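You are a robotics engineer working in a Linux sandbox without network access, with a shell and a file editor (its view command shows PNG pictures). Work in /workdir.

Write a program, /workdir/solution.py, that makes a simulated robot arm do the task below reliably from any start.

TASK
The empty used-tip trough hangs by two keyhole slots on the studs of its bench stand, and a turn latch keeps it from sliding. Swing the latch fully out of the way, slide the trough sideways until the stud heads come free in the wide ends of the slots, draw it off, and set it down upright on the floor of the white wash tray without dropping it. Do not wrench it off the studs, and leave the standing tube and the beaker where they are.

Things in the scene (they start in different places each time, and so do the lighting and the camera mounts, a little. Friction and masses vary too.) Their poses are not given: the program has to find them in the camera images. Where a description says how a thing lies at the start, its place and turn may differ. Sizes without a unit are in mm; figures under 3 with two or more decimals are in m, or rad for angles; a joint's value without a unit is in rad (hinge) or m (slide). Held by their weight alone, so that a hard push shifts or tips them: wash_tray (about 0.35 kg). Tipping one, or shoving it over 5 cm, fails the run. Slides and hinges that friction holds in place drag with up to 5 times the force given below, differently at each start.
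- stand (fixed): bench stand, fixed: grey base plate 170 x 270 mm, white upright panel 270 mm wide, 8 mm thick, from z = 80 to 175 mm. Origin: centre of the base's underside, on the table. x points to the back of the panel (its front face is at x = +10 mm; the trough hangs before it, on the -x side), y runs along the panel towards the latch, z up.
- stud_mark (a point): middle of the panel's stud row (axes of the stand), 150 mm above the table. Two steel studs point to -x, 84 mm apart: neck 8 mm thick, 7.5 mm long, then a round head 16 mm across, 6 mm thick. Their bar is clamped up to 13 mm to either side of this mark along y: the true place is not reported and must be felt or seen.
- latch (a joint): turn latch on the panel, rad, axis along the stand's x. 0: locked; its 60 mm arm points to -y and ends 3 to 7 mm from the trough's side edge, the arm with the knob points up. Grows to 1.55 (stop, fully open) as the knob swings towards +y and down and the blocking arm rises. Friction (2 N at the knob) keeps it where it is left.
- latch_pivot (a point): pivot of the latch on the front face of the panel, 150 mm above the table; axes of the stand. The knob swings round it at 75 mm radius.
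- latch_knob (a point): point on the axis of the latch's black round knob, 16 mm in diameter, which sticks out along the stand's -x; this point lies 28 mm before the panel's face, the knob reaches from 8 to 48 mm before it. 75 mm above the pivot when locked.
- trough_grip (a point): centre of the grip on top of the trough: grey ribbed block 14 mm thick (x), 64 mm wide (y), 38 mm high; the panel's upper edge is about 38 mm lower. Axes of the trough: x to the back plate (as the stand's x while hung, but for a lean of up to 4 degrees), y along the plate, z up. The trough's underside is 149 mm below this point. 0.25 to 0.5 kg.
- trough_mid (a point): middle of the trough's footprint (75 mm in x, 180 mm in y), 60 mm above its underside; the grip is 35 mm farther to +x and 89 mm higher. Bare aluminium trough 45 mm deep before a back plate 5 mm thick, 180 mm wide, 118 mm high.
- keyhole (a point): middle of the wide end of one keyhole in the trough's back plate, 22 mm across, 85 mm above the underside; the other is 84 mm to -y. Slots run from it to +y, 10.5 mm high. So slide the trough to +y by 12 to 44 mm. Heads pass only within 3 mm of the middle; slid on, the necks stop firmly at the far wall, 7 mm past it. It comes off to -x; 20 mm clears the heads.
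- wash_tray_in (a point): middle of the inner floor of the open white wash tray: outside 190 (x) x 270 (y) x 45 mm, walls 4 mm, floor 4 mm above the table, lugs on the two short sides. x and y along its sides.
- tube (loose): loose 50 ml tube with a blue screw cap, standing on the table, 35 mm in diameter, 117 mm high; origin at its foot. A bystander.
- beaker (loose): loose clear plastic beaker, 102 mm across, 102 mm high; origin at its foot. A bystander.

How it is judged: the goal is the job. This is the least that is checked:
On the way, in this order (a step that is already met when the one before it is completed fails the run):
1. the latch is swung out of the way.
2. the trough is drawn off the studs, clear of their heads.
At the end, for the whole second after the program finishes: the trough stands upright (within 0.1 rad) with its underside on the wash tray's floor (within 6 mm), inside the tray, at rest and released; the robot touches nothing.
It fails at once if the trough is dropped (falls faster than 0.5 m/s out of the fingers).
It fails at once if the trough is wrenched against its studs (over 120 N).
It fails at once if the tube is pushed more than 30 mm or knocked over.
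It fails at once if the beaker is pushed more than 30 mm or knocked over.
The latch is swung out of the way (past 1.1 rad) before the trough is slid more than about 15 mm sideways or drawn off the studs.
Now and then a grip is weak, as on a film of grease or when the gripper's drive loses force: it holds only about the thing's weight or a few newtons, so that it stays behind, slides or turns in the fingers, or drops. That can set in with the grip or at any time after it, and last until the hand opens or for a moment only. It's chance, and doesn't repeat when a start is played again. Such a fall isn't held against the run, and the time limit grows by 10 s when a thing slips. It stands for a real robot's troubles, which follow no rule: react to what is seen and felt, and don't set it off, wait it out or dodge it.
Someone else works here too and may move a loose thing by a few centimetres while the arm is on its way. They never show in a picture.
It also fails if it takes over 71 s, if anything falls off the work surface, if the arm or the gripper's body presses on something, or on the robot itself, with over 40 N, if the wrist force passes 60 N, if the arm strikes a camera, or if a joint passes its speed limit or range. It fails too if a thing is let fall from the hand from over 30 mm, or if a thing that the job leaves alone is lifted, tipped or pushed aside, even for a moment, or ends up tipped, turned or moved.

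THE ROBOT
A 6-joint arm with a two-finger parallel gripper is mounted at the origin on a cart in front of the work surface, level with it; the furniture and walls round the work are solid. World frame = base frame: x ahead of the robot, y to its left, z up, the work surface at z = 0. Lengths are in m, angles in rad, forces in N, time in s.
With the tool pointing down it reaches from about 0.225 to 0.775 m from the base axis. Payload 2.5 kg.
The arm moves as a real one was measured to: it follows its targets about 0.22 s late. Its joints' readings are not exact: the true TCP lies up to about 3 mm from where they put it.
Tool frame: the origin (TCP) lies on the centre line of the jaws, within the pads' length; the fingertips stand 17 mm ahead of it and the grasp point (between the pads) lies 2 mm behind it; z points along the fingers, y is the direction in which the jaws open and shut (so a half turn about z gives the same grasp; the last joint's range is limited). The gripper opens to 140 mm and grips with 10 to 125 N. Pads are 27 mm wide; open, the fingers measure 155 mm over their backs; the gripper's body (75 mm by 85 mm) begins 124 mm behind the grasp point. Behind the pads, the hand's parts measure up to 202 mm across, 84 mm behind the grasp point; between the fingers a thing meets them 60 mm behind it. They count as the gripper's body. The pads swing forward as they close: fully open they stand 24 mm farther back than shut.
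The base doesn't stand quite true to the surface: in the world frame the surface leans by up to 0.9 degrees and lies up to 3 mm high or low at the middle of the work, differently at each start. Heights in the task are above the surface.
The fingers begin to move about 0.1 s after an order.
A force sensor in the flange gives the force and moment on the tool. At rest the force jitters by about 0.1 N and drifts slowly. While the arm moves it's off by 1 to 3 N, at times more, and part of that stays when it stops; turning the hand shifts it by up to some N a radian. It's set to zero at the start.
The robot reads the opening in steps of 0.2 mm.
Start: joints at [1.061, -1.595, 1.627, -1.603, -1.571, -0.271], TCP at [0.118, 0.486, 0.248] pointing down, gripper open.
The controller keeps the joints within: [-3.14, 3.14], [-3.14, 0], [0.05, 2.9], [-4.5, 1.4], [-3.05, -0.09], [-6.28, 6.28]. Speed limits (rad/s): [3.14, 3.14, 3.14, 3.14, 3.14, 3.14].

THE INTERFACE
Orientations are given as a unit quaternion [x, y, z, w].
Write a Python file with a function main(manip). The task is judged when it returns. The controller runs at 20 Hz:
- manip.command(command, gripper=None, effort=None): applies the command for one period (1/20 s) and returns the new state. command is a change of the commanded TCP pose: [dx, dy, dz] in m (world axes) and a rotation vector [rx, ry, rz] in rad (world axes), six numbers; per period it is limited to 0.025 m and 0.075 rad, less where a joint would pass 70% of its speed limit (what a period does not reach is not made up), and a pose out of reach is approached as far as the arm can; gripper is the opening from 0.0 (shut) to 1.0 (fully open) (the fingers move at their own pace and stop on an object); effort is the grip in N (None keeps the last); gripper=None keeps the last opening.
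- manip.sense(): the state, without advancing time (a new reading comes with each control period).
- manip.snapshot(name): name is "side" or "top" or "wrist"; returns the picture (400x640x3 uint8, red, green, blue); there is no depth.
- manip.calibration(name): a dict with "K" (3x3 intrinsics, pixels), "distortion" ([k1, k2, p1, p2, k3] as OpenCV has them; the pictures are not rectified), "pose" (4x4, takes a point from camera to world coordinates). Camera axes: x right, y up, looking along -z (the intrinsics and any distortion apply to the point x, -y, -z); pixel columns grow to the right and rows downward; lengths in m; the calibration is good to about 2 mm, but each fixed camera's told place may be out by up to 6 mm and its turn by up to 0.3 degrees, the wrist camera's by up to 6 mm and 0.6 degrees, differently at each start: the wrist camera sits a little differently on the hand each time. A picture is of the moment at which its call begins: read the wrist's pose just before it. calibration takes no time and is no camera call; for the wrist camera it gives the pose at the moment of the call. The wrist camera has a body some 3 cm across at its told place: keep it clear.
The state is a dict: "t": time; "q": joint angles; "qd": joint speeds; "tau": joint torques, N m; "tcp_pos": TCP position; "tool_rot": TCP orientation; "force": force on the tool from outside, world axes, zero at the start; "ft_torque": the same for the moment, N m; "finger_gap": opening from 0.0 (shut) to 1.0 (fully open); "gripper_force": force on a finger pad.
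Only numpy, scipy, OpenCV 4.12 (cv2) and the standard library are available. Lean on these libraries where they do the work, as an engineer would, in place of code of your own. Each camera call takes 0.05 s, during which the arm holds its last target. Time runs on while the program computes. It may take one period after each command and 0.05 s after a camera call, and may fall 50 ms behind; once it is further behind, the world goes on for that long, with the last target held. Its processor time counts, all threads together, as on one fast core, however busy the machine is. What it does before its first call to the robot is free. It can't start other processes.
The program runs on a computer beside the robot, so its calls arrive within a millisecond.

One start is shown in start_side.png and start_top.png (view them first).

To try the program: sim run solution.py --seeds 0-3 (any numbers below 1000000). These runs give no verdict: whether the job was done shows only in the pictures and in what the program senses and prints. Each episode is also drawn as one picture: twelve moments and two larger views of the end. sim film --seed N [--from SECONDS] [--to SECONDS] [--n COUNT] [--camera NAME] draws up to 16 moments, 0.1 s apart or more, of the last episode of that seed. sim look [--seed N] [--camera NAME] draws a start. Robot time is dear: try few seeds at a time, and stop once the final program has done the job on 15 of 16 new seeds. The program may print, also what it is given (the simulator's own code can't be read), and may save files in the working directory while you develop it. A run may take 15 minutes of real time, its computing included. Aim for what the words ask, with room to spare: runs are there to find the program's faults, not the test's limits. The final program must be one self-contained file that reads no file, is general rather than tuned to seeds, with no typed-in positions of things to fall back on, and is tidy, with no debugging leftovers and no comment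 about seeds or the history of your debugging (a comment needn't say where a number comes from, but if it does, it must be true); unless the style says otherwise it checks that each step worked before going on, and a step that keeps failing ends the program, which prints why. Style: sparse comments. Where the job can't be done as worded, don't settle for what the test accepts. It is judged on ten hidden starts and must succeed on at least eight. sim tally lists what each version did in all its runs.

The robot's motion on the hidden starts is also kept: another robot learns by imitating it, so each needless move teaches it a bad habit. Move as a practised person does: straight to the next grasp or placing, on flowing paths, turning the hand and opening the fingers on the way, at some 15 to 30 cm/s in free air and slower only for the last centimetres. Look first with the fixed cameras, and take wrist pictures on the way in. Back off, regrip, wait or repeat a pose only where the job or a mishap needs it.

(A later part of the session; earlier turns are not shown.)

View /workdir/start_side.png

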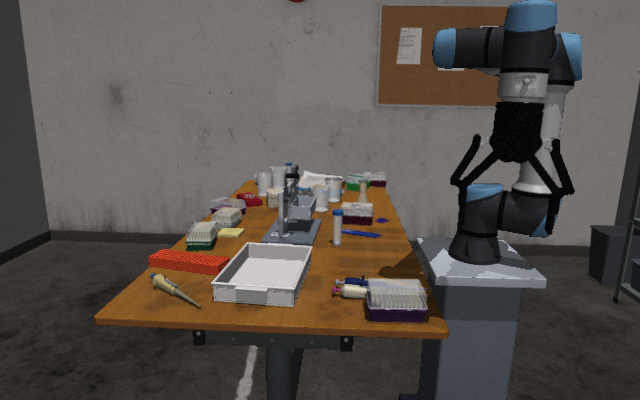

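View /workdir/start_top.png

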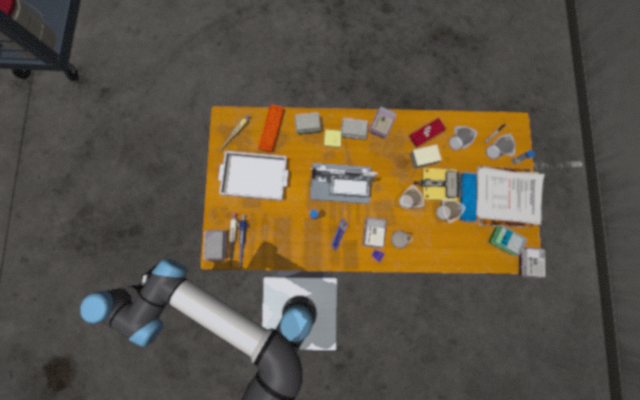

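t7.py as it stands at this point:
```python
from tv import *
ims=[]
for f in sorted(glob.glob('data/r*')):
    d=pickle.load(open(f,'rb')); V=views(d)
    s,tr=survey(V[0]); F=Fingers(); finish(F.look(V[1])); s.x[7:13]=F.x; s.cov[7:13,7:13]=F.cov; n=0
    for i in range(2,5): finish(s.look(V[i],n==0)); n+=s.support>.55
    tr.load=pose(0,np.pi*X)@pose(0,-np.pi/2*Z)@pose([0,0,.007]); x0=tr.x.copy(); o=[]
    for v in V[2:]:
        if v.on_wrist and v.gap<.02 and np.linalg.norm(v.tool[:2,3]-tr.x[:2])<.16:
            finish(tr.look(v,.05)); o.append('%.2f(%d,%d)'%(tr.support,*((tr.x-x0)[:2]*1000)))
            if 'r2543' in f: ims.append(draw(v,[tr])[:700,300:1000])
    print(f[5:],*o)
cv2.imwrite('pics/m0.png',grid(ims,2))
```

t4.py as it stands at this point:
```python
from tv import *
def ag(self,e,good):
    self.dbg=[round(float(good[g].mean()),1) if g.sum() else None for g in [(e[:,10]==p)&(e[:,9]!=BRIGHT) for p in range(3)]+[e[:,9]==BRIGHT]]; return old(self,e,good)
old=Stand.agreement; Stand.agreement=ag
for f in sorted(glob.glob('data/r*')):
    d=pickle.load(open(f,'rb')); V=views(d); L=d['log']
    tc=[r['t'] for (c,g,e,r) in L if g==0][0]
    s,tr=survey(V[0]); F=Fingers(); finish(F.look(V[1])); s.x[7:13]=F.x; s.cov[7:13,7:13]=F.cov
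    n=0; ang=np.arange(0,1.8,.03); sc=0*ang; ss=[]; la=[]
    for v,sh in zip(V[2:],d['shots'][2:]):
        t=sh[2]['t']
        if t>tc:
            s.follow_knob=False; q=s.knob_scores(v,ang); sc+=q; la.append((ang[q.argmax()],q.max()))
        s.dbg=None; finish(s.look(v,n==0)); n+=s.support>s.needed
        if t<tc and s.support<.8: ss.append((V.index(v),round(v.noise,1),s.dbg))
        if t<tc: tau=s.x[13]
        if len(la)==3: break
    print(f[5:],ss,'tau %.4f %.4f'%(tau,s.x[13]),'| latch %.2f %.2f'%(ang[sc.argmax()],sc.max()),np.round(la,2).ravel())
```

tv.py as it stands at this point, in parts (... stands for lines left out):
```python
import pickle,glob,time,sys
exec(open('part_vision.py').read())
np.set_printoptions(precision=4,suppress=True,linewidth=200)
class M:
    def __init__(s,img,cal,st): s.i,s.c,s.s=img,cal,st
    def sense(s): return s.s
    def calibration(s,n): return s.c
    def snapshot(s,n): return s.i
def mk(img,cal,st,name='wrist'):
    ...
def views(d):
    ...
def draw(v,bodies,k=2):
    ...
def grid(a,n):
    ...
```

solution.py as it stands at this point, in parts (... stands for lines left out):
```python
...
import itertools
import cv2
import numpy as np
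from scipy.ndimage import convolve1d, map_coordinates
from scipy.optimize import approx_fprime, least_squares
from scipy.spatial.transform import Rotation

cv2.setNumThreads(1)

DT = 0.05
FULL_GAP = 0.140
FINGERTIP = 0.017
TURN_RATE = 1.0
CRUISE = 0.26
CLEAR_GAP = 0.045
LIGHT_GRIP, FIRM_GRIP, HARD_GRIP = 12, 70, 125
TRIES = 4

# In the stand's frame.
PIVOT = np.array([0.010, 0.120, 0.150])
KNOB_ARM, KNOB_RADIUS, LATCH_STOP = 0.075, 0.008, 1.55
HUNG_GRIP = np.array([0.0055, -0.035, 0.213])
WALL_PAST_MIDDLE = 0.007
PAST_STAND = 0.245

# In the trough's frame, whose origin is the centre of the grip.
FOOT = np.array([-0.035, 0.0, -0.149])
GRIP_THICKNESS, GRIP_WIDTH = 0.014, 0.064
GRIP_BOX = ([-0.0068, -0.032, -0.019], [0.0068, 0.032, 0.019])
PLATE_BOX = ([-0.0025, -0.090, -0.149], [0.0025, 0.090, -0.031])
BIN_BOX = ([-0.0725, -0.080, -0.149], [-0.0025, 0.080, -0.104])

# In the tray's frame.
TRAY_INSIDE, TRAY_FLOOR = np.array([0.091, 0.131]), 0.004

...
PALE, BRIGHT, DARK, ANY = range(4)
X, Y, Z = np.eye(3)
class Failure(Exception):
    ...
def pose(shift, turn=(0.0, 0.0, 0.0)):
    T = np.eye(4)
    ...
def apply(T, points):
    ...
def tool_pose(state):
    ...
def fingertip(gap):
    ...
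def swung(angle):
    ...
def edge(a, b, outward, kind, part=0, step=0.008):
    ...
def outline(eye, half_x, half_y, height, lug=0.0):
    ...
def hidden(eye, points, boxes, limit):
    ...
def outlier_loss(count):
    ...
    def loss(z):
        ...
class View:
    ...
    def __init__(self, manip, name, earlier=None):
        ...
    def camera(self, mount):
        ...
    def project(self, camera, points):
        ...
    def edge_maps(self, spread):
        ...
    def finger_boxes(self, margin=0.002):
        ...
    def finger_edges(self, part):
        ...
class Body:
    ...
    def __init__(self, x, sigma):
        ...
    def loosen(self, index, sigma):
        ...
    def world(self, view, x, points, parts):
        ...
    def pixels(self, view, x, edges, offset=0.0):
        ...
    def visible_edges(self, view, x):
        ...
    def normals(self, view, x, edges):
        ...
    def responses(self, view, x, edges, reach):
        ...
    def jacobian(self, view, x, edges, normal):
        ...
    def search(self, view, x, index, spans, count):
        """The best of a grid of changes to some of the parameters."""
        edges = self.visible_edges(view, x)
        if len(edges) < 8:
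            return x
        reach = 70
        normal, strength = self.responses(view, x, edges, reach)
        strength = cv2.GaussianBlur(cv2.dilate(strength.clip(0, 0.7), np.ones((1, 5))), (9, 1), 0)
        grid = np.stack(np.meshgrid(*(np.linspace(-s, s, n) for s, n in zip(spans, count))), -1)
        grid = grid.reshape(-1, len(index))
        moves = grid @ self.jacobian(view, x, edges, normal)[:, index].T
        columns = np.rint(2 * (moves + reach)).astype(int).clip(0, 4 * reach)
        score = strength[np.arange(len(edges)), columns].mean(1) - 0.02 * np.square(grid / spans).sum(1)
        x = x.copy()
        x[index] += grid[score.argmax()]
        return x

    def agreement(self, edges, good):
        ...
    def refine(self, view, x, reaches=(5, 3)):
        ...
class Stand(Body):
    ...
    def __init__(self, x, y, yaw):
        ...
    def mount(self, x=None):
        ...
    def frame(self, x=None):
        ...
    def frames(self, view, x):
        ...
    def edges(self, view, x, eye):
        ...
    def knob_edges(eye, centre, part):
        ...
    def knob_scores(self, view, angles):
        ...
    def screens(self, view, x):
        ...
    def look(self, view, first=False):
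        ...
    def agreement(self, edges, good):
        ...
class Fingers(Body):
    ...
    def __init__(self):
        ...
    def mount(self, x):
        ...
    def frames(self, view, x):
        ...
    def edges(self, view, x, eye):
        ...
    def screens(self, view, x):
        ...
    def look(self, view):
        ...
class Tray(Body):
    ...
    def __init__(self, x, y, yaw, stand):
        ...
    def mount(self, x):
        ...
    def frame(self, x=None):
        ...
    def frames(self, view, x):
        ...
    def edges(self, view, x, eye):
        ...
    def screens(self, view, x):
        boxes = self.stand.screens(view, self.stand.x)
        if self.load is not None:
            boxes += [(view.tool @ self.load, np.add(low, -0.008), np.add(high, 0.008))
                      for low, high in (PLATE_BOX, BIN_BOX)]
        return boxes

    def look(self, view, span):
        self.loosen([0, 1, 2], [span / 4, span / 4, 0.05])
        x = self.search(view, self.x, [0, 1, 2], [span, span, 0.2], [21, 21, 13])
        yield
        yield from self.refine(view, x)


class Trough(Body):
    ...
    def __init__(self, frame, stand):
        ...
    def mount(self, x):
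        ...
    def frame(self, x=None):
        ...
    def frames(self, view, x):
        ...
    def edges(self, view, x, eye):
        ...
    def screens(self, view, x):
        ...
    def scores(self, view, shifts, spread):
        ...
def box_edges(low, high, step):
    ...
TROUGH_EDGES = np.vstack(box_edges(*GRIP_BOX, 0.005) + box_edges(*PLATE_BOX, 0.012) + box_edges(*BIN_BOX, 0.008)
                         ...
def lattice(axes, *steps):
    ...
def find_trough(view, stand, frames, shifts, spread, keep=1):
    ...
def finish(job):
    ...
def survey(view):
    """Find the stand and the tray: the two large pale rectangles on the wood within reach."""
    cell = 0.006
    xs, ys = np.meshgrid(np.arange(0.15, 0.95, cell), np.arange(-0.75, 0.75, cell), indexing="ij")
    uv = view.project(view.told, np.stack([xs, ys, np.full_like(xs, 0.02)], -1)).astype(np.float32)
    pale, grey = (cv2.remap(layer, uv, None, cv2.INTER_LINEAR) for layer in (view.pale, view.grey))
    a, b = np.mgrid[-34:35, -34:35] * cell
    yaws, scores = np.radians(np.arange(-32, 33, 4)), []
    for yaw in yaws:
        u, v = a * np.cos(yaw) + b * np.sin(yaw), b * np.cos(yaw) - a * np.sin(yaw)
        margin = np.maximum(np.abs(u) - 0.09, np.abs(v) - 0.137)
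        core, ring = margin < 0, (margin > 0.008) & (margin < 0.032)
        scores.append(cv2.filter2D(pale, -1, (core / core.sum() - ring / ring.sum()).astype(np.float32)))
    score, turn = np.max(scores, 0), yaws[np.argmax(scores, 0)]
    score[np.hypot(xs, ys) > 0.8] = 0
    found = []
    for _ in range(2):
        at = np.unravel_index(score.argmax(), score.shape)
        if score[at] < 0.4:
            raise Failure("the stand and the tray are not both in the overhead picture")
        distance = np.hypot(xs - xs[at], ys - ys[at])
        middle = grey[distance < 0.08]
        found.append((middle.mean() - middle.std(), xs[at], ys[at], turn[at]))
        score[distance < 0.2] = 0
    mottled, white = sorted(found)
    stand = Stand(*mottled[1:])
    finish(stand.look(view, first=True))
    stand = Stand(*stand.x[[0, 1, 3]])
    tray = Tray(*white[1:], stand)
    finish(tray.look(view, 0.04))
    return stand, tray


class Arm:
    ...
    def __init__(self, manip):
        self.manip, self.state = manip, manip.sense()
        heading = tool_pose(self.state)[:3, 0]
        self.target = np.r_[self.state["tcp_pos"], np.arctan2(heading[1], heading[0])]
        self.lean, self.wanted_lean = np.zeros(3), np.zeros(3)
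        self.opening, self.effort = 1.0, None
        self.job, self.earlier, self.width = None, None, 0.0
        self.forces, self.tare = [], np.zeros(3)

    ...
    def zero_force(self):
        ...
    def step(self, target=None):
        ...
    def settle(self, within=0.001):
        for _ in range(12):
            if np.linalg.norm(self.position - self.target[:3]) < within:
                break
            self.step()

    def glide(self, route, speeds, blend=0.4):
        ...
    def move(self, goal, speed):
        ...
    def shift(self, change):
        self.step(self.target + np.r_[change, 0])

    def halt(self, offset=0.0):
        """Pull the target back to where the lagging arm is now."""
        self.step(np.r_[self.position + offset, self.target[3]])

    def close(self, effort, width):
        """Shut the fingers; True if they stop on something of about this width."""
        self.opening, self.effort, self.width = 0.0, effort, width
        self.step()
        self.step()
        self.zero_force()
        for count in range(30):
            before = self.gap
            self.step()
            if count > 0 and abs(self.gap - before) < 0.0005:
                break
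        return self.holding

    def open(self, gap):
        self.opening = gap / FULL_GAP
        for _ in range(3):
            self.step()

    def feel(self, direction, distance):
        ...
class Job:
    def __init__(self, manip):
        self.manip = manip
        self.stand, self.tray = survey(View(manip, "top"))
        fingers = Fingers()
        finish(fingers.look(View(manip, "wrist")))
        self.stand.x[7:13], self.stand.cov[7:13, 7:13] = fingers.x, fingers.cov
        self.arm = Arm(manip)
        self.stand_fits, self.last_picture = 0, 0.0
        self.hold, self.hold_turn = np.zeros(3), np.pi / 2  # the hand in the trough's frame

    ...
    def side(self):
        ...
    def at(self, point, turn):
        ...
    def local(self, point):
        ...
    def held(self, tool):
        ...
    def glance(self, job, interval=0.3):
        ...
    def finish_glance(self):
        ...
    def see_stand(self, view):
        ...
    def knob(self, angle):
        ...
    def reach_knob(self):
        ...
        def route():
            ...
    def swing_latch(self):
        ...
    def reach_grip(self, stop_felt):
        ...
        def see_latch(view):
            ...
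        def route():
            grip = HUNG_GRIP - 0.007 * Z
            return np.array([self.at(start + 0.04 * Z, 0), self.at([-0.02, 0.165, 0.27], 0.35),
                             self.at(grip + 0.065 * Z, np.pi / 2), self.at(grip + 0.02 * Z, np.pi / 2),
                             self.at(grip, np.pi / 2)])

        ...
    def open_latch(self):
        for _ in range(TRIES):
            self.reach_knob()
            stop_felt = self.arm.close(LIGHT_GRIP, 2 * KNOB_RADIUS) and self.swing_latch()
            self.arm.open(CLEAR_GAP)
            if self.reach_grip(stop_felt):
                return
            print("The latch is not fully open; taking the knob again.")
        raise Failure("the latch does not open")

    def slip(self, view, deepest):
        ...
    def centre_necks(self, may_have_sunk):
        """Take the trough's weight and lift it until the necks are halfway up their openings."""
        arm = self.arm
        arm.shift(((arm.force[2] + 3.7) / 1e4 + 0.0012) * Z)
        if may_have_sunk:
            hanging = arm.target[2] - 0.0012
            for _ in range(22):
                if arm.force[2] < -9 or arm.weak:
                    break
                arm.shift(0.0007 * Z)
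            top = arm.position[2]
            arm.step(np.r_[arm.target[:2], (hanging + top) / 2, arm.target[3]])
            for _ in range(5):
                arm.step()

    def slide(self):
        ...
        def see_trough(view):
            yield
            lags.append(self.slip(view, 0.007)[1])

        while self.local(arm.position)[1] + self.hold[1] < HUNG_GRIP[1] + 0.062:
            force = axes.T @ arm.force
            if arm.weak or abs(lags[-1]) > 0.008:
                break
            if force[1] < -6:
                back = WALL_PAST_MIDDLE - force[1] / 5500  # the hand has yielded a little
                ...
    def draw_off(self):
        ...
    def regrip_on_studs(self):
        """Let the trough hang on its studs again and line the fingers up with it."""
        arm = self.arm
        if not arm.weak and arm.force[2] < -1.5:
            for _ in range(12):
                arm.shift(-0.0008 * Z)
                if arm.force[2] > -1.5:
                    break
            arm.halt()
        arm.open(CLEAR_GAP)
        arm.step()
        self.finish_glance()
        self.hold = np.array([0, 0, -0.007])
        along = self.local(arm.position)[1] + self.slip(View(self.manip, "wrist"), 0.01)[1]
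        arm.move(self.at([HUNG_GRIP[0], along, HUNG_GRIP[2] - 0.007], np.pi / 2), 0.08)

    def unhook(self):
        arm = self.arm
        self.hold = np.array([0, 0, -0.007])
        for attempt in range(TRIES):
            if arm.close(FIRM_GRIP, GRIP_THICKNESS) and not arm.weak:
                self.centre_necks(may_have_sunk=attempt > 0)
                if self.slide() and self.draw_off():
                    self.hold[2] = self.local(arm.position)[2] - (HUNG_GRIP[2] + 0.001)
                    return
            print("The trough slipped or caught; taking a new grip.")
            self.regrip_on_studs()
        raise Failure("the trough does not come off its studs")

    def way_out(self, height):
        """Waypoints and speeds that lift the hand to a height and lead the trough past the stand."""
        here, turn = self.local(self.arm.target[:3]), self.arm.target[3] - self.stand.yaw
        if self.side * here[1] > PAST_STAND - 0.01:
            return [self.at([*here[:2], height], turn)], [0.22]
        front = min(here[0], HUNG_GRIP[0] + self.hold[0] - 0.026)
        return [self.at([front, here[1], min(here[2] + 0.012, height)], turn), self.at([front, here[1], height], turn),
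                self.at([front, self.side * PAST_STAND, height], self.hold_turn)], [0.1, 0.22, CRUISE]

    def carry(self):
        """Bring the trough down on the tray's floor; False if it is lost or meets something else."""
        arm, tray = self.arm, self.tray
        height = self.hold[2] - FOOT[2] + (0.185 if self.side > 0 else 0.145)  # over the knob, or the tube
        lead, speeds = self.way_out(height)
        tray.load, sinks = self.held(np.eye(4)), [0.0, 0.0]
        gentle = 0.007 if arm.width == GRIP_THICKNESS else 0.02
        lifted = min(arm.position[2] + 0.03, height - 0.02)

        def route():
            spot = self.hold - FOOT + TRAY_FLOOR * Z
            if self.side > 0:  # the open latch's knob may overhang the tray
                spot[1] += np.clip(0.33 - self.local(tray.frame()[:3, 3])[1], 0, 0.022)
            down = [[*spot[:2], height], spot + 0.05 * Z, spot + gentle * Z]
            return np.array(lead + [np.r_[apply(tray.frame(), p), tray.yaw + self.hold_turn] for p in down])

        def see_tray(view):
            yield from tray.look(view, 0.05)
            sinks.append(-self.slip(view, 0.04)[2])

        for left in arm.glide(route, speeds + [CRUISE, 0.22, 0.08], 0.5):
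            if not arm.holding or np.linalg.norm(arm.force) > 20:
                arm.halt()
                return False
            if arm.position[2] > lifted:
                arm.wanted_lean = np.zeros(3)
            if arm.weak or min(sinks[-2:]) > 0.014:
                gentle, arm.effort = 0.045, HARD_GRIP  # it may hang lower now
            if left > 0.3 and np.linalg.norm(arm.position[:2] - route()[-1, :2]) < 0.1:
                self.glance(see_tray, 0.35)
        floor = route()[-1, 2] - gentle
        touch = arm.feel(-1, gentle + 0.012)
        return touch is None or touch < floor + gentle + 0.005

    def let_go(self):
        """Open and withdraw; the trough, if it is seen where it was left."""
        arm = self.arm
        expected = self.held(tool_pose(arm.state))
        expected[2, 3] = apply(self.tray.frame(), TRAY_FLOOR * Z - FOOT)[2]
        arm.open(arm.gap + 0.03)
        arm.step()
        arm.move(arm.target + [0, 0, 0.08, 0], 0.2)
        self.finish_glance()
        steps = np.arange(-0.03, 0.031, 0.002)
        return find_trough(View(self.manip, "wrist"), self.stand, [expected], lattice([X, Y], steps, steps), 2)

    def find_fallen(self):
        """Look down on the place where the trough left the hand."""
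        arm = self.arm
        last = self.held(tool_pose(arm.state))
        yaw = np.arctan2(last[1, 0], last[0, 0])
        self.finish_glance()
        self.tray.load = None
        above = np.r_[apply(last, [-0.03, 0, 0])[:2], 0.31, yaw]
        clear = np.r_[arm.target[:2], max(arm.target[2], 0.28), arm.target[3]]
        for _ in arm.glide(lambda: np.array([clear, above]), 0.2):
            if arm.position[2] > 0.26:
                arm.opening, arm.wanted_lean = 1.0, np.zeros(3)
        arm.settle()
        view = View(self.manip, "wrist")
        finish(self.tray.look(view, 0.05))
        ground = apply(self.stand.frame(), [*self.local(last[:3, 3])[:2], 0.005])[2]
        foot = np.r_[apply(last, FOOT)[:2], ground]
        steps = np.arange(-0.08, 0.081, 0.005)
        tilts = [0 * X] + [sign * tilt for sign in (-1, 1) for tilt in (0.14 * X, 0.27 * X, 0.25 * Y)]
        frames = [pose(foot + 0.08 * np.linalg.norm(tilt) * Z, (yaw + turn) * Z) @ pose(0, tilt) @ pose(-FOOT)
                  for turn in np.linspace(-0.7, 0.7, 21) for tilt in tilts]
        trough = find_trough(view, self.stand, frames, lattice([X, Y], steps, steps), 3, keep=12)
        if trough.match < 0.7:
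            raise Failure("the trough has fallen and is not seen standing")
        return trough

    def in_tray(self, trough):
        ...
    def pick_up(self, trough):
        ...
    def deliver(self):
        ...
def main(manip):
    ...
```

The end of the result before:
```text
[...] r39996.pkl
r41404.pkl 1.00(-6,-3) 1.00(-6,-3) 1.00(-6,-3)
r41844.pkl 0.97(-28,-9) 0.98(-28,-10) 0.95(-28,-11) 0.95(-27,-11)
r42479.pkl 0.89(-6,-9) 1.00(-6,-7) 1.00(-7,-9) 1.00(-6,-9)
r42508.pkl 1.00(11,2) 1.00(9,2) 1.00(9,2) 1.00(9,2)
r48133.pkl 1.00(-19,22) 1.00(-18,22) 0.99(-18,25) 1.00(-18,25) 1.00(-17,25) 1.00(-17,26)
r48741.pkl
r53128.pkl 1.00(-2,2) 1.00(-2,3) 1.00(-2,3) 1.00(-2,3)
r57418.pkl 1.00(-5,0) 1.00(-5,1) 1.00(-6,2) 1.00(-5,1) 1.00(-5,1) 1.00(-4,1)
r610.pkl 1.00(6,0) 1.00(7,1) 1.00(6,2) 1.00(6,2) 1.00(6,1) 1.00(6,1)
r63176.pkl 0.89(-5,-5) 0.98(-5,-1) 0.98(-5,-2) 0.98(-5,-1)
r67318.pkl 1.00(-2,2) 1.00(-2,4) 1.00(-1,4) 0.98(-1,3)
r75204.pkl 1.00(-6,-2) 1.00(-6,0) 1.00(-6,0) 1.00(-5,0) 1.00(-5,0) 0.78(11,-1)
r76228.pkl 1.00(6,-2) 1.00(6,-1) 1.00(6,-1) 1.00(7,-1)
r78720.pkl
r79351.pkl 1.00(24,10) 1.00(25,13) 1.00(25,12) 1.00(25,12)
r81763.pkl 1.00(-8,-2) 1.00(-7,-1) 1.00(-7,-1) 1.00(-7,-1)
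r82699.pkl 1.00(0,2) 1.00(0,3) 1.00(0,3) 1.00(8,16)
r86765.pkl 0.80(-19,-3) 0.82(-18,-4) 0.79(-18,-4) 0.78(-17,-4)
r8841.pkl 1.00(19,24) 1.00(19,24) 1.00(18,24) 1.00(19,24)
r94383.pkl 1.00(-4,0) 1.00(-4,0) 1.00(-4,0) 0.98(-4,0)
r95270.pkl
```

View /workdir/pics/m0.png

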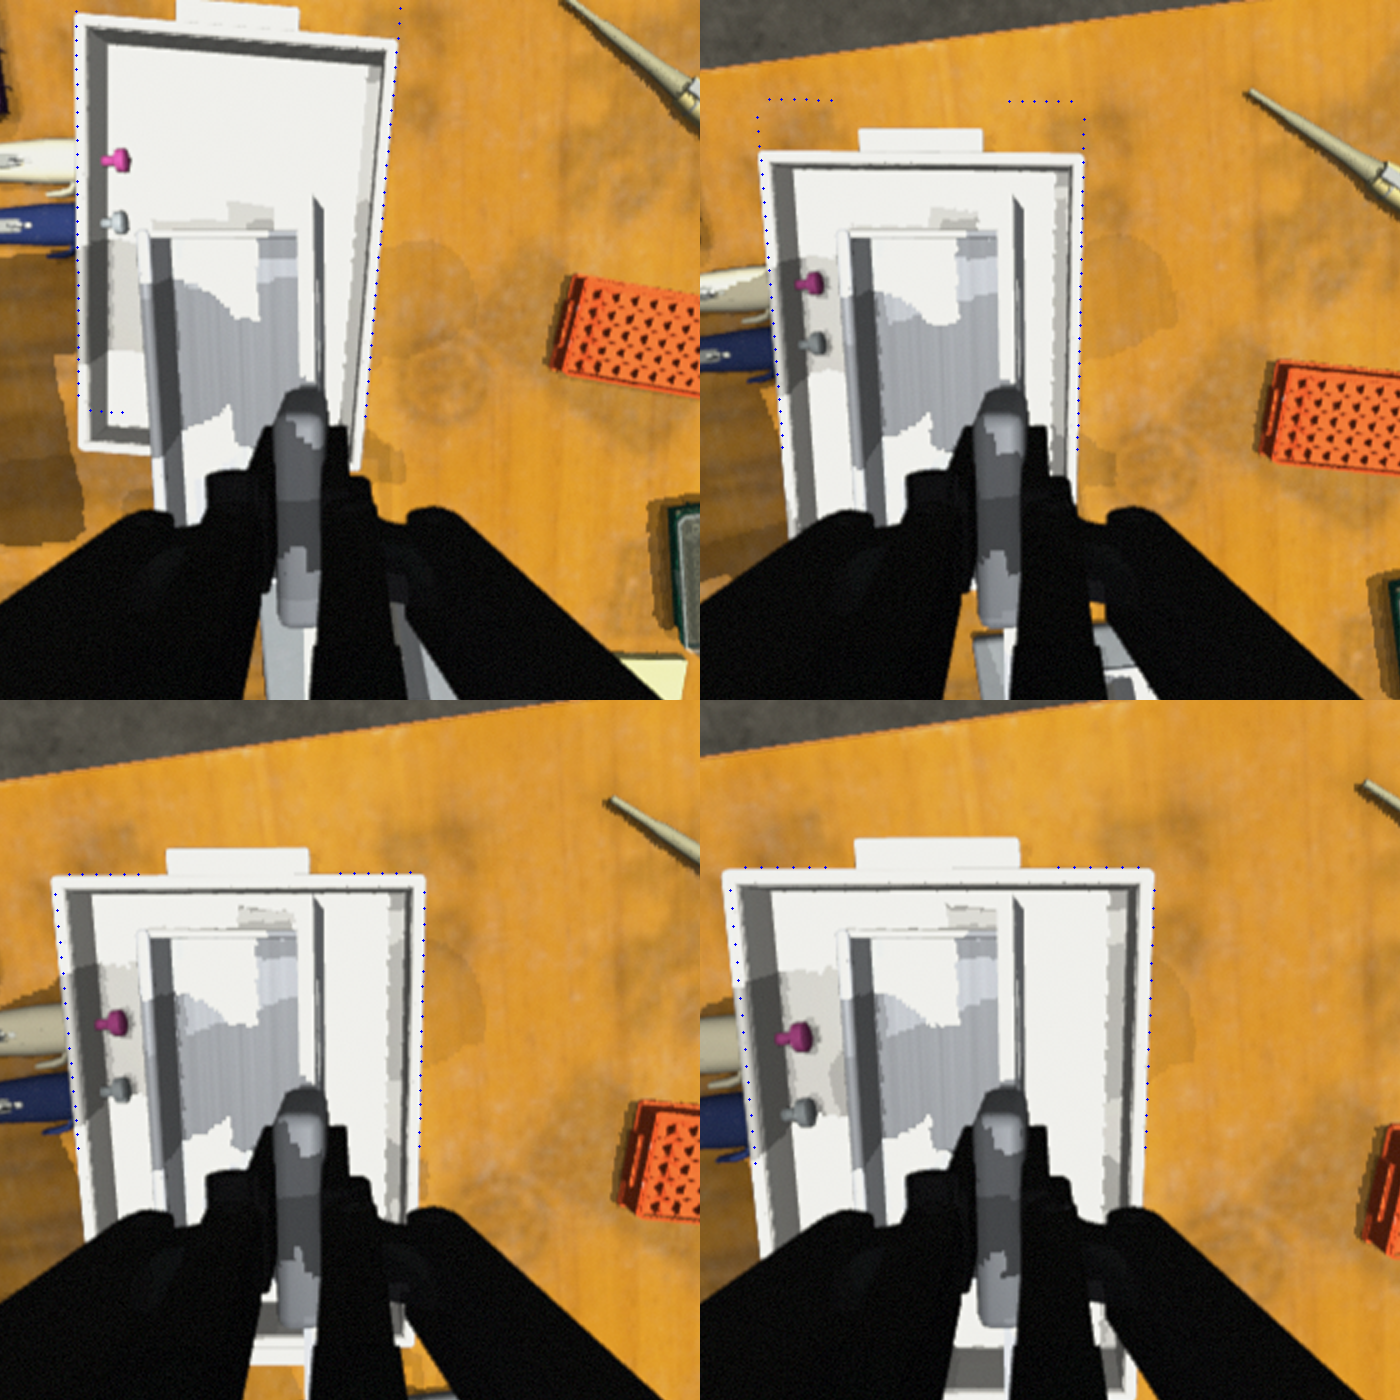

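```bash
cd /workdir; python3 - <<'E'
s=open('part_vision.py').read()
s=s.replace("[span, span, 0.2], [21, 21, 13]","[span, span, 0.16], [35, 35, 11]").replace("np.ones((1, 5))), (9, 1), 0)","np.ones((1, 7))), (9, 1), 0)")
s=s.replace("def look(self, view, span):\n","def look(self, view, span=0.05):\n").replace("tray.look(view, 0.04)","tray.look(view)")
s=s.replace("PAST_STAND = 0.245","PAST_STAND = 0.245  # the trough's middle is this far along y once it has passed the panel")
s=s.replace("FINGERTIP = 0.017\n","FINGERTIP = 0.017\nSTIFF_DOWN, STIFF_SIDEWAYS = 10000, 5500  # N/m with which the hand yields\n")
s=s.replace("GRIP_THICKNESS, GRIP_WIDTH = 0.014, 0.064\n","GRASP = np.array([0.0, 0.0, -0.007])\nGRIP_THICKNESS, GRIP_WIDTH, WEIGHT = 0.014, 0.064, 3.7\n")
open('part_vision.py','w').write(s)
s=open('part_motion.py').read()
a=s.index("    def feel("); b=s.index("class Job")
s=s[:a]+'''    def touch_down(self, distance):
        """Creep down until something resists; True if it does within the distance."""
        free = np.mean(self.forces[-3:], 0)[2]
        for _ in range(round(distance / 0.0008)):
            self.shift(-0.0008 * Z)
            if self.forces[-1][2] > free + 3.5:
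                self.halt()
                return True
        return False


'''+s[b:]
s=s.replace('''        floor = route()[-1, 2] - gentle
        touch = arm.feel(-1, gentle + 0.012)
        return touch is None or touch < floor + gentle + 0.005
''','''        if not arm.touch_down(gentle + 0.012) and arm.holding and not arm.weak and arm.force[2] < -1.5:
            raise Failure("the tray's floor is not where it should be")
        return True
''')
s=s.replace("gentle = 0.007 if","gentle = 0.01 if").replace("tray.look(view, 0.05)","tray.look(view)")
s=s.replace('''            for _ in range(12):
                arm.shift(-0.0008 * Z)
                if arm.force[2] > -1.5:
                    break
            arm.halt()
''','''            arm.touch_down(0.01)
''')
s=s.replace("(arm.force[2] + 3.7) / 1e4","(arm.force[2] + WEIGHT) / STIFF_DOWN").replace("force[1] / 5500  # the hand has yielded a little","force[1] / STIFF_SIDEWAYS")
s=s.replace("self.hold = np.array([0, 0, -0.007])\n        for attempt","for attempt").replace("self.hold = np.array([0, 0, -0.007])","self.hold = GRASP.copy()").replace("self.hold, self.hold_turn = np.zeros(3), np.pi / 2","self.hold, self.hold_turn = GRASP.copy(), np.pi / 2")
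s=s.replace("grip = HUNG_GRIP - 0.007 * Z","grip = HUNG_GRIP + GRASP").replace("self.at([HUNG_GRIP[0], along, HUNG_GRIP[2] - 0.007], np.pi / 2)","self.at(np.array([HUNG_GRIP[0], along, HUNG_GRIP[2]]) + GRASP, np.pi / 2)")
s=s.replace('''0.08, 0], 0.2)
''','''0.08, 0], 0.2)
        arm.settle(0.005)
''')
s=s.replace('''        return [self.at([front, here[1], min(here[2] + 0.012, height)], turn), self.at([front, here[1], height], turn),
                self.at([front, self.side * PAST_STAND, height], self.hold_turn)], [0.1, 0.22, CRUISE]''','''        points = [self.at([front, here[1], min(here[2] + 0.012, height)], turn),
                  self.at([front, here[1], height], turn),
                  self.at([front, self.side * PAST_STAND, height], self.hold_turn)]
        return points, [0.1, 0.22, CRUISE]''')
s=s.replace("self.job, self.earlier, self.width","self.job, self.earlier, self.width")
s=s.replace("    def close(self","    def grip(self").replace("arm.close(","arm.grip(").replace("    def open(self","    def release(self").replace("arm.open(","arm.release(")
open('part_motion.py','w').write(s)
E
OMP_NUM_THREADS=1 python3 t7.py | cut -c1-110; OMP_NUM_THREADS=1 python3 t4.py | cut -c1-130 | head -30; cat part_vision.py part_motion.py > solution.py; python3 -m pyflakes solution.py; awk 'length>120' solution.py; sed -n 40,460p solution.py
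```

```text
r13784.pkl 1.00(2,-5) 1.00(0,-5) 1.00(0,-5) 1.00(0,-4)
r14959.pkl 0.97(-1,-9) 0.97(0,-9) 0.96(0,-9) 0.69(0,-9)
r18023.pkl 1.00(-7,-5) 1.00(-6,-4) 1.00(-5,-4) 1.00(-5,-4)
r21616.pkl 1.00(-3,-2) 0.84(-2,2) 1.00(-2,1) 1.00(-3,2) 0.69(-3,1) 0.63(-6,2)
r2543.pkl 0.74(-25,3) 0.85(-28,-24) 0.83(-27,-24) 0.62(-26,-24)
r25940.pkl 1.00(19,0) 1.00(19,0) 1.00(19,0) 1.00(20,0)
r31181.pkl 1.00(2,-4) 1.00(3,-4) 1.00(3,-4) 1.00(3,-4) 1.00(3,-5) 1.00(3,-5)
r39996.pkl
r41404.pkl 1.00(-6,-3) 1.00(-6,-3) 1.00(-6,-3)
r41844.pkl 0.97(-28,-9) 0.98(-28,-10) 0.95(-28,-11) 0.95(-27,-11)
r42479.pkl 0.91(-7,-5) 1.00(-6,-7) 1.00(-7,-9) 1.00(-6,-9)
r42508.pkl 1.00(11,2) 1.00(9,2) 1.00(9,2) 1.00(9,2)
r48133.pkl 1.00(-19,22) 1.00(-18,22) 0.99(-18,25) 1.00(-18,25) 1.00(-17,25) 1.00(-17,26)
r48741.pkl
r53128.pkl 1.00(-2,2) 1.00(-2,3) 1.00(-2,3) 1.00(-2,3)
r57418.pkl 1.00(-5,0) 1.00(-5,1) 1.00(-6,2) 1.00(-5,1) 1.00(-5,1) 1.00(-4,1)
r610.pkl 1.00(6,0) 1.00(6,1) 1.00(6,2) 1.00(6,2) 1.00(6,1) 1.00(6,1)
r63176.pkl 1.00(-5,-2) 0.98(-5,-1) 0.98(-5,-2) 0.98(-5,-1)
r67318.pkl 1.00(-2,2) 1.00(-2,4) 1.00(-1,4) 0.98(-1,3)
r75204.pkl 1.00(-6,-2) 1.00(-6,0) 1.00(-6,0) 1.00(-5,0) 1.00(-5,0) 1.00(11,-8)
r76228.pkl 1.00(6,-2) 1.00(6,-1) 1.00(6,-1) 1.00(7,-1)
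r78720.pkl
r79351.pkl 1.00(24,10) 1.00(25,13) 1.00(25,12) 1.00(25,12)
r81763.pkl 1.00(-8,-2) 1.00(-7,-1) 1.00(-7,-1) 1.00(-7,-1)
r82699.pkl 1.00(0,2) 1.00(0,3) 1.00(0,3) 1.00(8,16)
r86765.pkl 1.00(-22,17) 1.00(-22,19) 1.00(-21,19) 1.00(-21,19)
r8841.pkl 1.00(19,24) 1.00(19,24) 1.00(18,24) 1.00(19,24)
r94383.pkl 1.00(-4,0) 1.00(-4,0) 1.00(-4,0) 0.98(-4,0)
r95270.pkl
r13784.pkl [(2, np.float64(2.0), [1.0, 0.3, 1.0, 0.3])] tau 0.0102 0.0147 | latch 1.59 0.48 [1.56 0.14 1.59 0.24 1.59 0.11]
r14959.pkl [(3, np.float64(1.7), [1.0, 0.0, 1.0, 0.8])] tau 0.0056 0.0014 | latch 1.59 0.69 [1.68 0.27 1.59 0.27 1.53 0.25]
r18023.pkl [] tau 0.0037 0.0007 | latch 1.56 2.50 [1.62 0.81 1.5  0.96 1.5  0.94]
r21616.pkl [] tau 0.0034 0.0015 | latch 1.53 1.20 [1.56 0.31 1.53 0.58 1.53 0.33]
r2543.pkl [] tau 0.0025 0.0014 | latch 1.56 2.35 [1.59 0.64 1.56 0.85 1.56 0.87]
r25940.pkl [(2, np.float64(1.9), [1.0, 0.0, 1.0, 0.9])] tau 0.0005 0.0005 | latch 1.53 0.93 [1.56 0.16 1.53 0.14 1.5  0.65]
r31181.pkl [] tau 0.0014 0.0003 | latch 1.53 1.86 [1.56 0.65 1.53 0.7  1.53 0.52]
r39996.pkl [] tau 0.0002 -0.0005 | latch 1.53 2.43 [1.53 0.88 1.53 0.62 1.5  0.95]
r41404.pkl [] tau -0.0011 -0.0003 | latch 1.53 2.86 [1.56 0.96 1.53 0.99 1.53 0.95]
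r41844.pkl [(2, np.float64(1.8), [1.0, 0.3, 1.0, 0.9])] tau 0.0048 0.0047 | latch 1.53 2.22 [1.59 0.72 1.53 0.79 1.53 0.75]
r42479.pkl [(2, np.float64(1.8), [1.0, 0.4, 0.8, 0.8]), (3, np.float64(1.8), [1.0, 0.5, 0.7, 0.9])] tau 0.0133 0.0147 | latch 1.56
r42508.pkl [] tau -0.0012 0.0089 | latch 1.50 1.96 [1.47 0.88 1.56 0.68 1.59 0.54]
r48133.pkl [] tau 0.0020 0.0009 | latch 1.53 1.61 [1.59 0.29 1.53 0.68 1.5  0.74]
r48741.pkl [] tau 0.0008 0.0004 | latch 1.53 2.39 [1.56 0.81 1.53 0.66 1.5  0.97]
r53128.pkl [] tau 0.0002 0.0004 | latch 1.53 2.73 [1.53 0.83 1.5  0.96 1.53 0.96]
r57418.pkl [] tau 0.0023 0.0005 | latch 1.53 1.82 [1.59 0.46 1.53 0.94 1.53 0.44]
r610.pkl [] tau -0.0007 -0.0004 | latch 1.56 2.12 [1.59 0.93 1.53 0.95 1.53 0.26]
r63176.pkl [] tau 0.0029 0.0021 | latch 1.56 2.19 [1.56 0.68 1.53 0.73 1.53 0.83]
r67318.pkl [] tau 0.0006 0.0011 | latch 1.53 2.90 [1.53 0.94 1.53 0.99 1.5  0.98]
r75204.pkl [] tau 0.0043 0.0047 | latch 1.53 2.20 [1.56 0.68 1.53 0.93 1.5  0.61]
r76228.pkl [] tau 0.0024 0.0010 | latch 1.53 2.61 [1.56 0.76 1.5  0.92 1.53 0.96]
r78720.pkl [(2, np.float64(1.9), [1.0, 0.4, 1.0, 0.7])] tau 0.0123 0.0099 | latch 1.11 1.01 [1.11 0.25 1.11 0.71 1.14 0.11]
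r79351.pkl [] tau 0.0057 0.0062 | latch 1.53 2.07 [1.53 0.68 1.53 0.82 1.53 0.58]
r81763.pkl [] tau 0.0020 0.0011 | latch 1.56 1.37 [1.56 0.55 1.53 0.43 1.5  0.42]
r82699.pkl [] tau 0.0041 0.0047 | latch 1.53 2.92 [1.56 0.98 1.53 0.99 1.53 0.96]
r86765.pkl [] tau 0.0013 0.0002 | latch 1.59 1.99 [1.62 0.78 1.56 0.73 1.56 0.58]
r8841.pkl [] tau 0.0006 0.0004 | latch 1.53 2.82 [1.56 0.98 1.53 0.98 1.53 0.95]
r94383.pkl [] tau 0.0031 0.0012 | latch 1.53 1.73 [1.59 0.37 1.53 0.58 1.53 0.81]
r95270.pkl [] tau 0.0017 0.0009 | latch 1.56 1.95 [1.56 0.68 1.53 0.48 1.5  0.82]
# Kinds of edge: a pale thing on the wood, a bright or a dark thing on anything, or any contrast.
PALE, BRIGHT, DARK, ANY = range(4)
X, Y, Z = np.eye(3)


class Failure(Exception):
    pass


def pose(shift, turn=(0.0, 0.0, 0.0)):
    T = np.eye(4)
    T[:3, :3] = cv2.Rodrigues(np.array(turn, float))[0]
    T[:3, 3] = shift
    return T


def apply(T, points):
    return np.asarray(points) @ T[:3, :3].T + T[:3, 3]


def tool_pose(state):
    return pose(state["tcp_pos"], Rotation.from_quat(state["tool_rot"]).as_rotvec())


def fingertip(gap):
    """How far the tips stand ahead of the TCP; they swing back on 100 mm links as they open."""
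    return FINGERTIP - 0.1 + np.sqrt(0.1 ** 2 - (gap / 2 - 0.005) ** 2)


def swung(angle):
    """From the latch's pivot to the knob's axis."""
    return KNOB_ARM * np.array([0.0, np.sin(angle), np.cos(angle)])


def edge(a, b, outward, kind, part=0, step=0.008):
    """Sample points of a straight edge, as rows: point, direction, outward, kind, part."""
    a, b = np.array(a, float), np.array(b, float)
    length = np.linalg.norm(b - a)
    points = np.linspace(a, b, max(2, round(length / step)))
    return np.c_[points, np.tile(np.r_[(b - a) / length, outward, kind, part], (len(points), 1))]


def outline(eye, half_x, half_y, height, lug=0.0):
    """Silhouette against the bench of a flat box, seen from a point in the box's frame."""
    rows = []
    for s in (-1, 1):
        z = 0.0 if s * eye[0] > half_x else height
        rows.append(edge([s * half_x, 0.01 - half_y, z], [s * half_x, half_y - 0.01, z], s * X, PALE))
        z = 0.0 if s * eye[1] > half_y else height
        for t in (-1, 1):
            rows.append(edge([t * (lug + 0.004), s * half_y, z], [t * (half_x - 0.008), s * half_y, z],
                             s * Y, PALE, step=0.006))
    return rows


def hidden(eye, points, boxes, limit):
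    """Which points lie behind one of the boxes, each given as (frame, low corner, high corner)."""
    result = np.zeros(len(points), bool)
    for frame, low, high in boxes:
        inverse = np.linalg.inv(frame)
        start = apply(inverse, eye)
        ray = apply(inverse, points) - start + 1e-12
        a, b = (np.array(low) - start) / ray, (np.array(high) - start) / ray
        enter, leave = np.minimum(a, b).max(1), np.maximum(a, b).min(1)
        result |= (enter < leave) & (enter < limit)
    return result


def outlier_loss(count):
    """Soft L1 on the first residuals (edges, in pixels) and squares on the rest (the prior)."""
    def loss(z):
        root = np.sqrt(1 + 2 * z)
        rho = np.array([root - 1, 1 / root, -1 / root ** 3])
        rho[0, count:], rho[1, count:], rho[2, count:] = z[count:], 1, 0
        return rho
    return loss


class View:
    """A picture with the camera's and the hand's pose at that moment."""

    def __init__(self, manip, name, earlier=None):
        state, calibration = manip.sense(), manip.calibration(name)
        self.on_wrist = name == "wrist"
        self.tool, self.gap = tool_pose(state), state["finger_gap"] * FULL_GAP
        self.twist = np.zeros(6)
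        if earlier is not None:
            moved = self.tool @ np.linalg.inv(tool_pose(earlier))
            turned = Rotation.from_matrix(moved[:3, :3]).as_rotvec()
            self.twist = np.r_[moved[:3, 3], turned] / (state["t"] - earlier["t"])
        self.K, self.distortion, self.told = (np.array(calibration[k]) for k in ("K", "distortion", "pose"))
        image = manip.snapshot(name).astype(np.float32)
        red, blue = image[..., 0], image[..., 2]
        self.grey = cv2.cvtColor(image, cv2.COLOR_RGB2GRAY)
        self.pale = np.clip(1.15 - 2.0 * (red - blue) / (red + blue + 10), 0, 1)
        self.noise = 1 + 2 * np.abs(state["qd"]).max() if self.on_wrist else 2.0  # pixels; motion blurs
        self.maps = {}
        self.layers = [self.pale, self.grey / 130, -0.75 * np.log(self.grey + 30), np.sqrt(blue + 20) / 4.5]

    def camera(self, mount):
        return self.told @ pose(mount[:3], mount[3:]) if self.on_wrist else self.told

    def project(self, camera, points):
        c = (points - camera[:3, 3]) @ camera[:3, :3]
        x, y = c[..., 0] / -c[..., 2], c[..., 1] / c[..., 2]
        k1, k2, p1, p2, k3 = self.distortion
        r = x * x + y * y
        f = 1 + r * (k1 + r * (k2 + r * k3))
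        u = x * f + 2 * p1 * x * y + p2 * (r + 2 * x * x)
        v = y * f + 2 * p2 * x * y + p1 * (r + 2 * y * y)
        return np.stack([self.K[0, 0] * u + self.K[0, 2], self.K[1, 1] * v + self.K[1, 2]], -1)

    def edge_maps(self, spread):
        """Edge strength for eight directions, widened by some pixels."""
        if spread not in self.maps:
            gx, gy = (cv2.Sobel(self.layers[ANY], -1, *order, scale=0.25) for order in ((1, 0), (0, 1)))
            maps = []
            for a in np.arange(8) * np.pi / 8:
                across, along = gx * np.float32(np.cos(a)), gx * np.float32(np.sin(a))
                across, along = across + gy * np.float32(np.sin(a)), along - gy * np.float32(np.cos(a))
                strength = np.clip((np.abs(across) - np.abs(along) - 0.08) / 0.25, 0, 1)
                wide = cv2.dilate(strength, np.ones((2 * spread - 1,) * 2))
                maps.append(cv2.blur(wide, (2 * spread - 1,) * 2))
            self.maps[spread] = np.array(maps)
        return self.maps[spread]

    def finger_boxes(self, margin=0.002):
        if not self.on_wrist:
            return []
        inner, tip = self.gap / 2 - margin, fingertip(self.gap) + margin
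        boxes = []
        for side in (self.tool, self.tool @ pose(0, np.pi * Z)):
            boxes += [(side, [-0.016, inner, -0.16], [0.016, inner + 0.013, tip]),
                      (side, [-0.020, inner, -0.16], [0.020, inner + 0.05, tip - 0.055])]
        return boxes

    def finger_edges(self, part):
        z, rows = fingertip(self.gap), []
        for s in (-1, 1):
            y = s * self.gap / 2
            rows += [edge([-0.011, y, z], [0.011, y, z], -s * Y, DARK, part, 0.002),
                     edge([0.0135, y + s * 0.0015, z], [0.0135, y + s * 0.0055, z], X, DARK, part, 0.0007)]
        return rows


class Body:
    """Parameters of a thing, with their covariance, fitted to its edges in successive pictures."""

    needed = 0.55  # share of the visible outline that must match
    limit = 0.95  # a screen hides an edge if it begins within this share of the way to it

    def __init__(self, x, sigma):
        self.x, self.cov = np.array(x, float), np.diag(np.square(sigma))
        self.support = 0.0

    def loosen(self, index, sigma):
        self.cov[index, index] += np.square(sigma)

    def world(self, view, x, points, parts):
        frames = np.array(self.frames(view, x))[parts]
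        return np.einsum("nij,nj->ni", frames[:, :3, :3], points) + frames[:, :3, 3]

    def pixels(self, view, x, edges, offset=0.0):
        points = self.world(view, x, edges[:, :3] + offset, edges[:, 10].astype(int))
        return view.project(view.camera(self.mount(x)), points)

    def visible_edges(self, view, x):
        eye = view.camera(self.mount(x))[:3, 3]
        edges = np.vstack(self.edges(view, x, eye))
        points = self.world(view, x, edges[:, :3], edges[:, 10].astype(int))
        uv = self.pixels(view, x, edges)
        inside = ((uv > 3) & (uv < np.array(view.grey.shape[::-1]) - 4)).all(1)
        on_hand = np.array([frame is view.tool for frame in self.frames(view, x)])[edges[:, 10].astype(int)]
        return edges[inside & (on_hand | ~hidden(eye, points, self.screens(view, x), self.limit))]

    def normals(self, view, x, edges):
        uv = self.pixels(view, x, edges)
        along = self.pixels(view, x, edges, 0.001 * edges[:, 3:6]) - uv
        normal = np.c_[along[:, 1], -along[:, 0]] / np.linalg.norm(along, axis=1, keepdims=True)
        outward = self.pixels(view, x, edges, 0.001 * edges[:, 6:9]) - uv
        return uv, normal * np.where((normal * outward).sum(1) < 0, -1, 1)[:, None]

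    def responses(self, view, x, edges, reach):
        """Edge strength along each sample's outward normal, in half-pixel steps."""
        uv, normal = self.normals(view, x, edges)
        steps = np.arange(-2 * reach - 3, 2 * reach + 4) / 2
        line = uv[:, None] + steps[:, None] * normal[:, None]
        profile = np.zeros(line.shape[:2])
        for kind, layer in enumerate(view.layers):
            rows = edges[:, 9] == kind
            profile[rows] = map_coordinates(layer, [line[rows, :, 1], line[rows, :, 0]], order=1, mode="nearest")
        fall = convolve1d(profile, np.array([-1, -2, -2, 0, 2, 2, 1]) / 5, axis=1)[:, 3:-3]
        return normal, np.where(edges[:, 9:10] == ANY, np.abs(fall), fall)

    def jacobian(self, view, x, edges, normal):
        return approx_fprime(x, lambda p: (self.pixels(view, p, edges) * normal).sum(1), 1e-6)

    def search(self, view, x, index, spans, count):
        """The best of a grid of changes to some of the parameters."""
        edges = self.visible_edges(view, x)
        if len(edges) < 8:
            return x
        reach = 70
        normal, strength = self.responses(view, x, edges, reach)
        strength = cv2.GaussianBlur(cv2.dilate(strength.clip(0, 0.7), np.ones((1, 7))), (9, 1), 0)
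        grid = np.stack(np.meshgrid(*(np.linspace(-s, s, n) for s, n in zip(spans, count))), -1)
        grid = grid.reshape(-1, len(index))
        moves = grid @ self.jacobian(view, x, edges, normal)[:, index].T
        columns = np.rint(2 * (moves + reach)).astype(int).clip(0, 4 * reach)
        score = strength[np.arange(len(edges)), columns].mean(1) - 0.02 * np.square(grid / spans).sum(1)
        x = x.copy()
        x[index] += grid[score.argmax()]
        return x

    def agreement(self, edges, good):
        return good.mean()

    def refine(self, view, x, reaches=(5, 3)):
        """Generator: one round of edge matching per control period. Keeps the result if it fits."""
        root = np.linalg.cholesky(np.linalg.inv(self.cov)).T
        self.support = 0.0
        for reach in reaches:
            edges = self.visible_edges(view, x)
            if len(edges) < 8:
                return
            normal, strength = self.responses(view, x, edges, reach)
            rows, peak = np.arange(len(edges)), strength[:, 1:-1].argmax(1) + 1
            left, top, right = (strength[rows, peak + k] for k in (-1, 0, 1))
            found = (top > 0.2) & (top >= left) & (top >= right)
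            if found.sum() < 8:
                return
            miss = ((peak + (right - left) / (2 * (2 * top - left - right) + 1e-9)) / 2 - reach)[found]
            A = np.vstack([self.jacobian(view, x, edges[found], normal[found]) / view.noise, root])
            b = np.r_[miss / view.noise, root @ (self.x - x)]
            fit = least_squares(lambda d: A @ d - b, np.zeros(len(x)), lambda d: A.copy(),
                                loss=outlier_loss(len(miss)), x_scale="jac", max_nfev=15)
            x = x + fit.x
            good = np.zeros(len(edges), bool)
            good[found] = np.abs(fit.fun[:len(miss)]) < 1.2
            yield
        self.support = self.agreement(edges, good)
        if self.support > self.needed:
            A = np.vstack([A[:len(miss)][good[found]], root])
            self.x, self.cov = x, np.linalg.inv(A.T @ A)


class Stand(Body):
    """Position (0-2), yaw (3), lean (4, 5), latch angle (6), and the wrist camera's
    mount error (7-12) and the delay that its exposure causes (13)."""

    def __init__(self, x, y, yaw):
        super().__init__([x, y, 0, yaw] + [0] * 9 + [0.005],
                         [0.02, 0.02, 0.003, 0.1, 0.007, 0.007, 0.05] + [0.004] * 3 + [0.006] * 3 + [0.008])
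        self.follow_knob = True

    yaw = property(lambda self: self.x[3])
    latch = property(lambda self: self.x[6])

    def mount(self, x=None):
        return (self.x if x is None else x)[7:13]

    def frame(self, x=None):
        x = self.x if x is None else x
        return pose(x[:3], [x[4], x[5], 0]) @ pose(0, x[3] * Z)

    def frames(self, view, x):
        stand = pose(x[13] * view.twist[:3], x[13] * view.twist[3:]) @ self.frame(x)
        return [stand, stand @ pose(PIVOT, -x[6] * X), view.tool]

    def edges(self, view, x, eye):
        stand, latch, _ = self.frames(view, x)
        rows = outline(apply(np.linalg.inv(stand), eye), 0.085, 0.135, 0.010)
        if not view.on_wrist:
            return rows
        for side, face in ((-1, 0.010), (1, 0.018)):
            rows.append(edge([face, -0.13, 0.175], [face, 0.13, 0.175], side * X, BRIGHT))
        if self.follow_knob:
            rows += self.knob_edges(apply(np.linalg.inv(latch), eye), KNOB_ARM * Z, 1)[:2]
        return rows + view.finger_edges(2)

    @staticmethod
    def knob_edges(eye, centre, part):
        """The two sides and the free end of the knob's silhouette, eleven samples each."""
        across = np.cross(X, eye - centre)
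        across /= np.linalg.norm(across)
        rows = [edge(centre + KNOB_RADIUS * out - 0.044 * X, centre + KNOB_RADIUS * out - 0.011 * X,
                     out, DARK, part, 0.003) for out in (across, -across)]
        end = centre - 0.0475 * X + 0.8 * KNOB_RADIUS * np.cross(across, X) * np.sign(eye[0] - centre[0] + 0.048)
        return rows + [edge(end - 0.0033 * across, end + 0.0033 * across, -X, DARK, part, 0.0006)]

    def knob_scores(self, view, angles):
        """How well the knob's outline matches the picture at each latch angle."""
        eye = apply(np.linalg.inv(self.frame()), view.camera(self.mount())[:3, 3])
        edges = np.vstack([row for a in angles for row in self.knob_edges(eye, PIVOT + swung(a), 0)])
        _, strength = self.responses(view, self.x, edges, 6)
        lines = strength.clip(0, 0.4).reshape(len(angles), 3, 11, -1).mean(2) / 0.4
        return (lines * np.exp(-np.square(np.linspace(-6, 6, 25) / 4.5))).max(2).prod(1)

    def screens(self, view, x):
        stand, latch, _ = self.frames(view, x)
        return view.finger_boxes() + [
            (stand, [-0.072, -0.13, 0.06], [0.01, 0.1, 0.112]),
            (stand, [-0.003, -0.14, 0.075], [0.022, 0.14, 0.18]),
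            (stand, [0.018, -0.11, 0.0], [0.042, 0.11, 0.175]),
            (stand, [-0.009, -0.07, 0.18], [0.012, 0.0, 0.235]),
            (latch, [-0.05, -0.01, 0.065], [0.0, 0.01, 0.085]),
            (latch, [-0.01, -0.062, -0.009], [0.0, 0.009, 0.009]),
            (latch, [-0.01, -0.009, 0.0], [0.0, 0.009, 0.075])]

    def look(self, view, first=False):
        self.loosen([0, 1, 2], 0.0007)
        x = self.x
        if first:
            x = self.search(view, x, [0, 1, 3], [0.02, 0.02, 0.07], [17, 17, 9])
            yield
            if view.on_wrist:
                x = self.search(view, x, [0, 1, 4, 5], [0.004, 0.004, 0.03, 0.03], [5, 5, 13, 13])
                x = self.search(view, x, [6], [0.1], [15])
                yield
        yield from self.refine(view, x)

    def agreement(self, edges, good):
        """The base, one side of the knob and the fingers must match; the panel's top is often in shade."""
        groups = [(edges[:, 10] == part) & (edges[:, 9] != BRIGHT) for part in range(3)]
        if groups[0].sum() < 12:
            return 0.0
        return min(credit * good[group].mean() for credit, group in zip((1, 2, 1), groups) if group.sum() >= 8)


class Fingers(Body):
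    """The wrist camera's mount error, from where the fingertips appear."""

    def __init__(self):
        super().__init__(np.zeros(6), [0.004] * 3 + [0.006] * 3)

    def mount(self, x):
        return x

    def frames(self, view, x):
        return [view.tool]

    def edges(self, view, x, eye):
        return view.finger_edges(0)

    def screens(self, view, x):
        return []

    def look(self, view):
        yield from self.refine(view, self.search(view, self.x, [0, 1, 2], [0.01] * 3, [21, 21, 11]))


class Tray(Body):
    """Position (0, 1) and yaw (2) on the surface on which the stand is fixed."""

    def __init__(self, x, y, yaw, stand):
        super().__init__([x, y, yaw], [0.02, 0.02, 0.1])
        self.stand, self.load = stand, None

    yaw = property(lambda self: self.x[2])

    def mount(self, x):
        return self.stand.mount()

    def frame(self, x=None):
        x = self.x if x is None else x
        s = self.stand.x
        height = s[2] + s[4] * (x[1] - s[1]) - s[5] * (x[0] - s[0])
        return pose([x[0], x[1], height], x[2] * Z)

    def frames(self, view, x):
        return [self.frame(x)]

    def edges(self, view, x, eye):
        return outline(apply(np.linalg.inv(self.frame(x)), eye), 0.099, 0.139, 0.045, lug=0.05)

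    def screens(self, view, x):
        boxes = self.stand.screens(view, self.stand.x)
        if self.load is not None:
            boxes += [(view.tool @ self.load, np.add(low, -0.008), np.add(high, 0.008))
                      for low, high in (PLATE_BOX, BIN_BOX)]
        return boxes

    def look(self, view, span=0.05):
        self.loosen([0, 1, 2], [span / 4, span / 4, 0.05])
        x = self.search(view, self.x, [0, 1, 2], [span, span, 0.16], [35, 35, 11])
        yield
        yield from self.refine(view, x)


class Trough(Body):
    """Position (0-2) and rotation vector (3-5) of the grip."""

    needed, limit = 0.4, 0.995

    def __init__(self, frame, stand):
        super().__init__(np.r_[frame[:3, 3], Rotation.from_matrix(frame[:3, :3]).as_rotvec()],
                         [0.004] * 3 + [0.03] * 3)
        self.stand, self.match = stand, 0.0

    def mount(self, x):
        return self.stand.mount()

    def frame(self, x=None):
        x = self.x if x is None else x
        return pose(x[:3], x[3:])

    def frames(self, view, x):
        return [self.frame(x)]

    def edges(self, view, x, eye):
        return [TROUGH_EDGES]

    def screens(self, view, x):
        frame = self.frame(x)
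        own = [(frame, np.add(low, 0.0004), np.add(high, -0.0004)) for low, high in (GRIP_BOX, PLATE_BOX, BIN_BOX)]
        return own + view.finger_boxes(-0.001) + [(self.stand.frame(), [0.01, -0.135, 0.08], [0.018, 0.135, 0.175])]

    def scores(self, view, shifts, spread):
        """How much of the outline lies on edges of the picture, for each shift of the trough."""
        edges = self.visible_edges(view, self.x)
        if len(edges) < 40:
```

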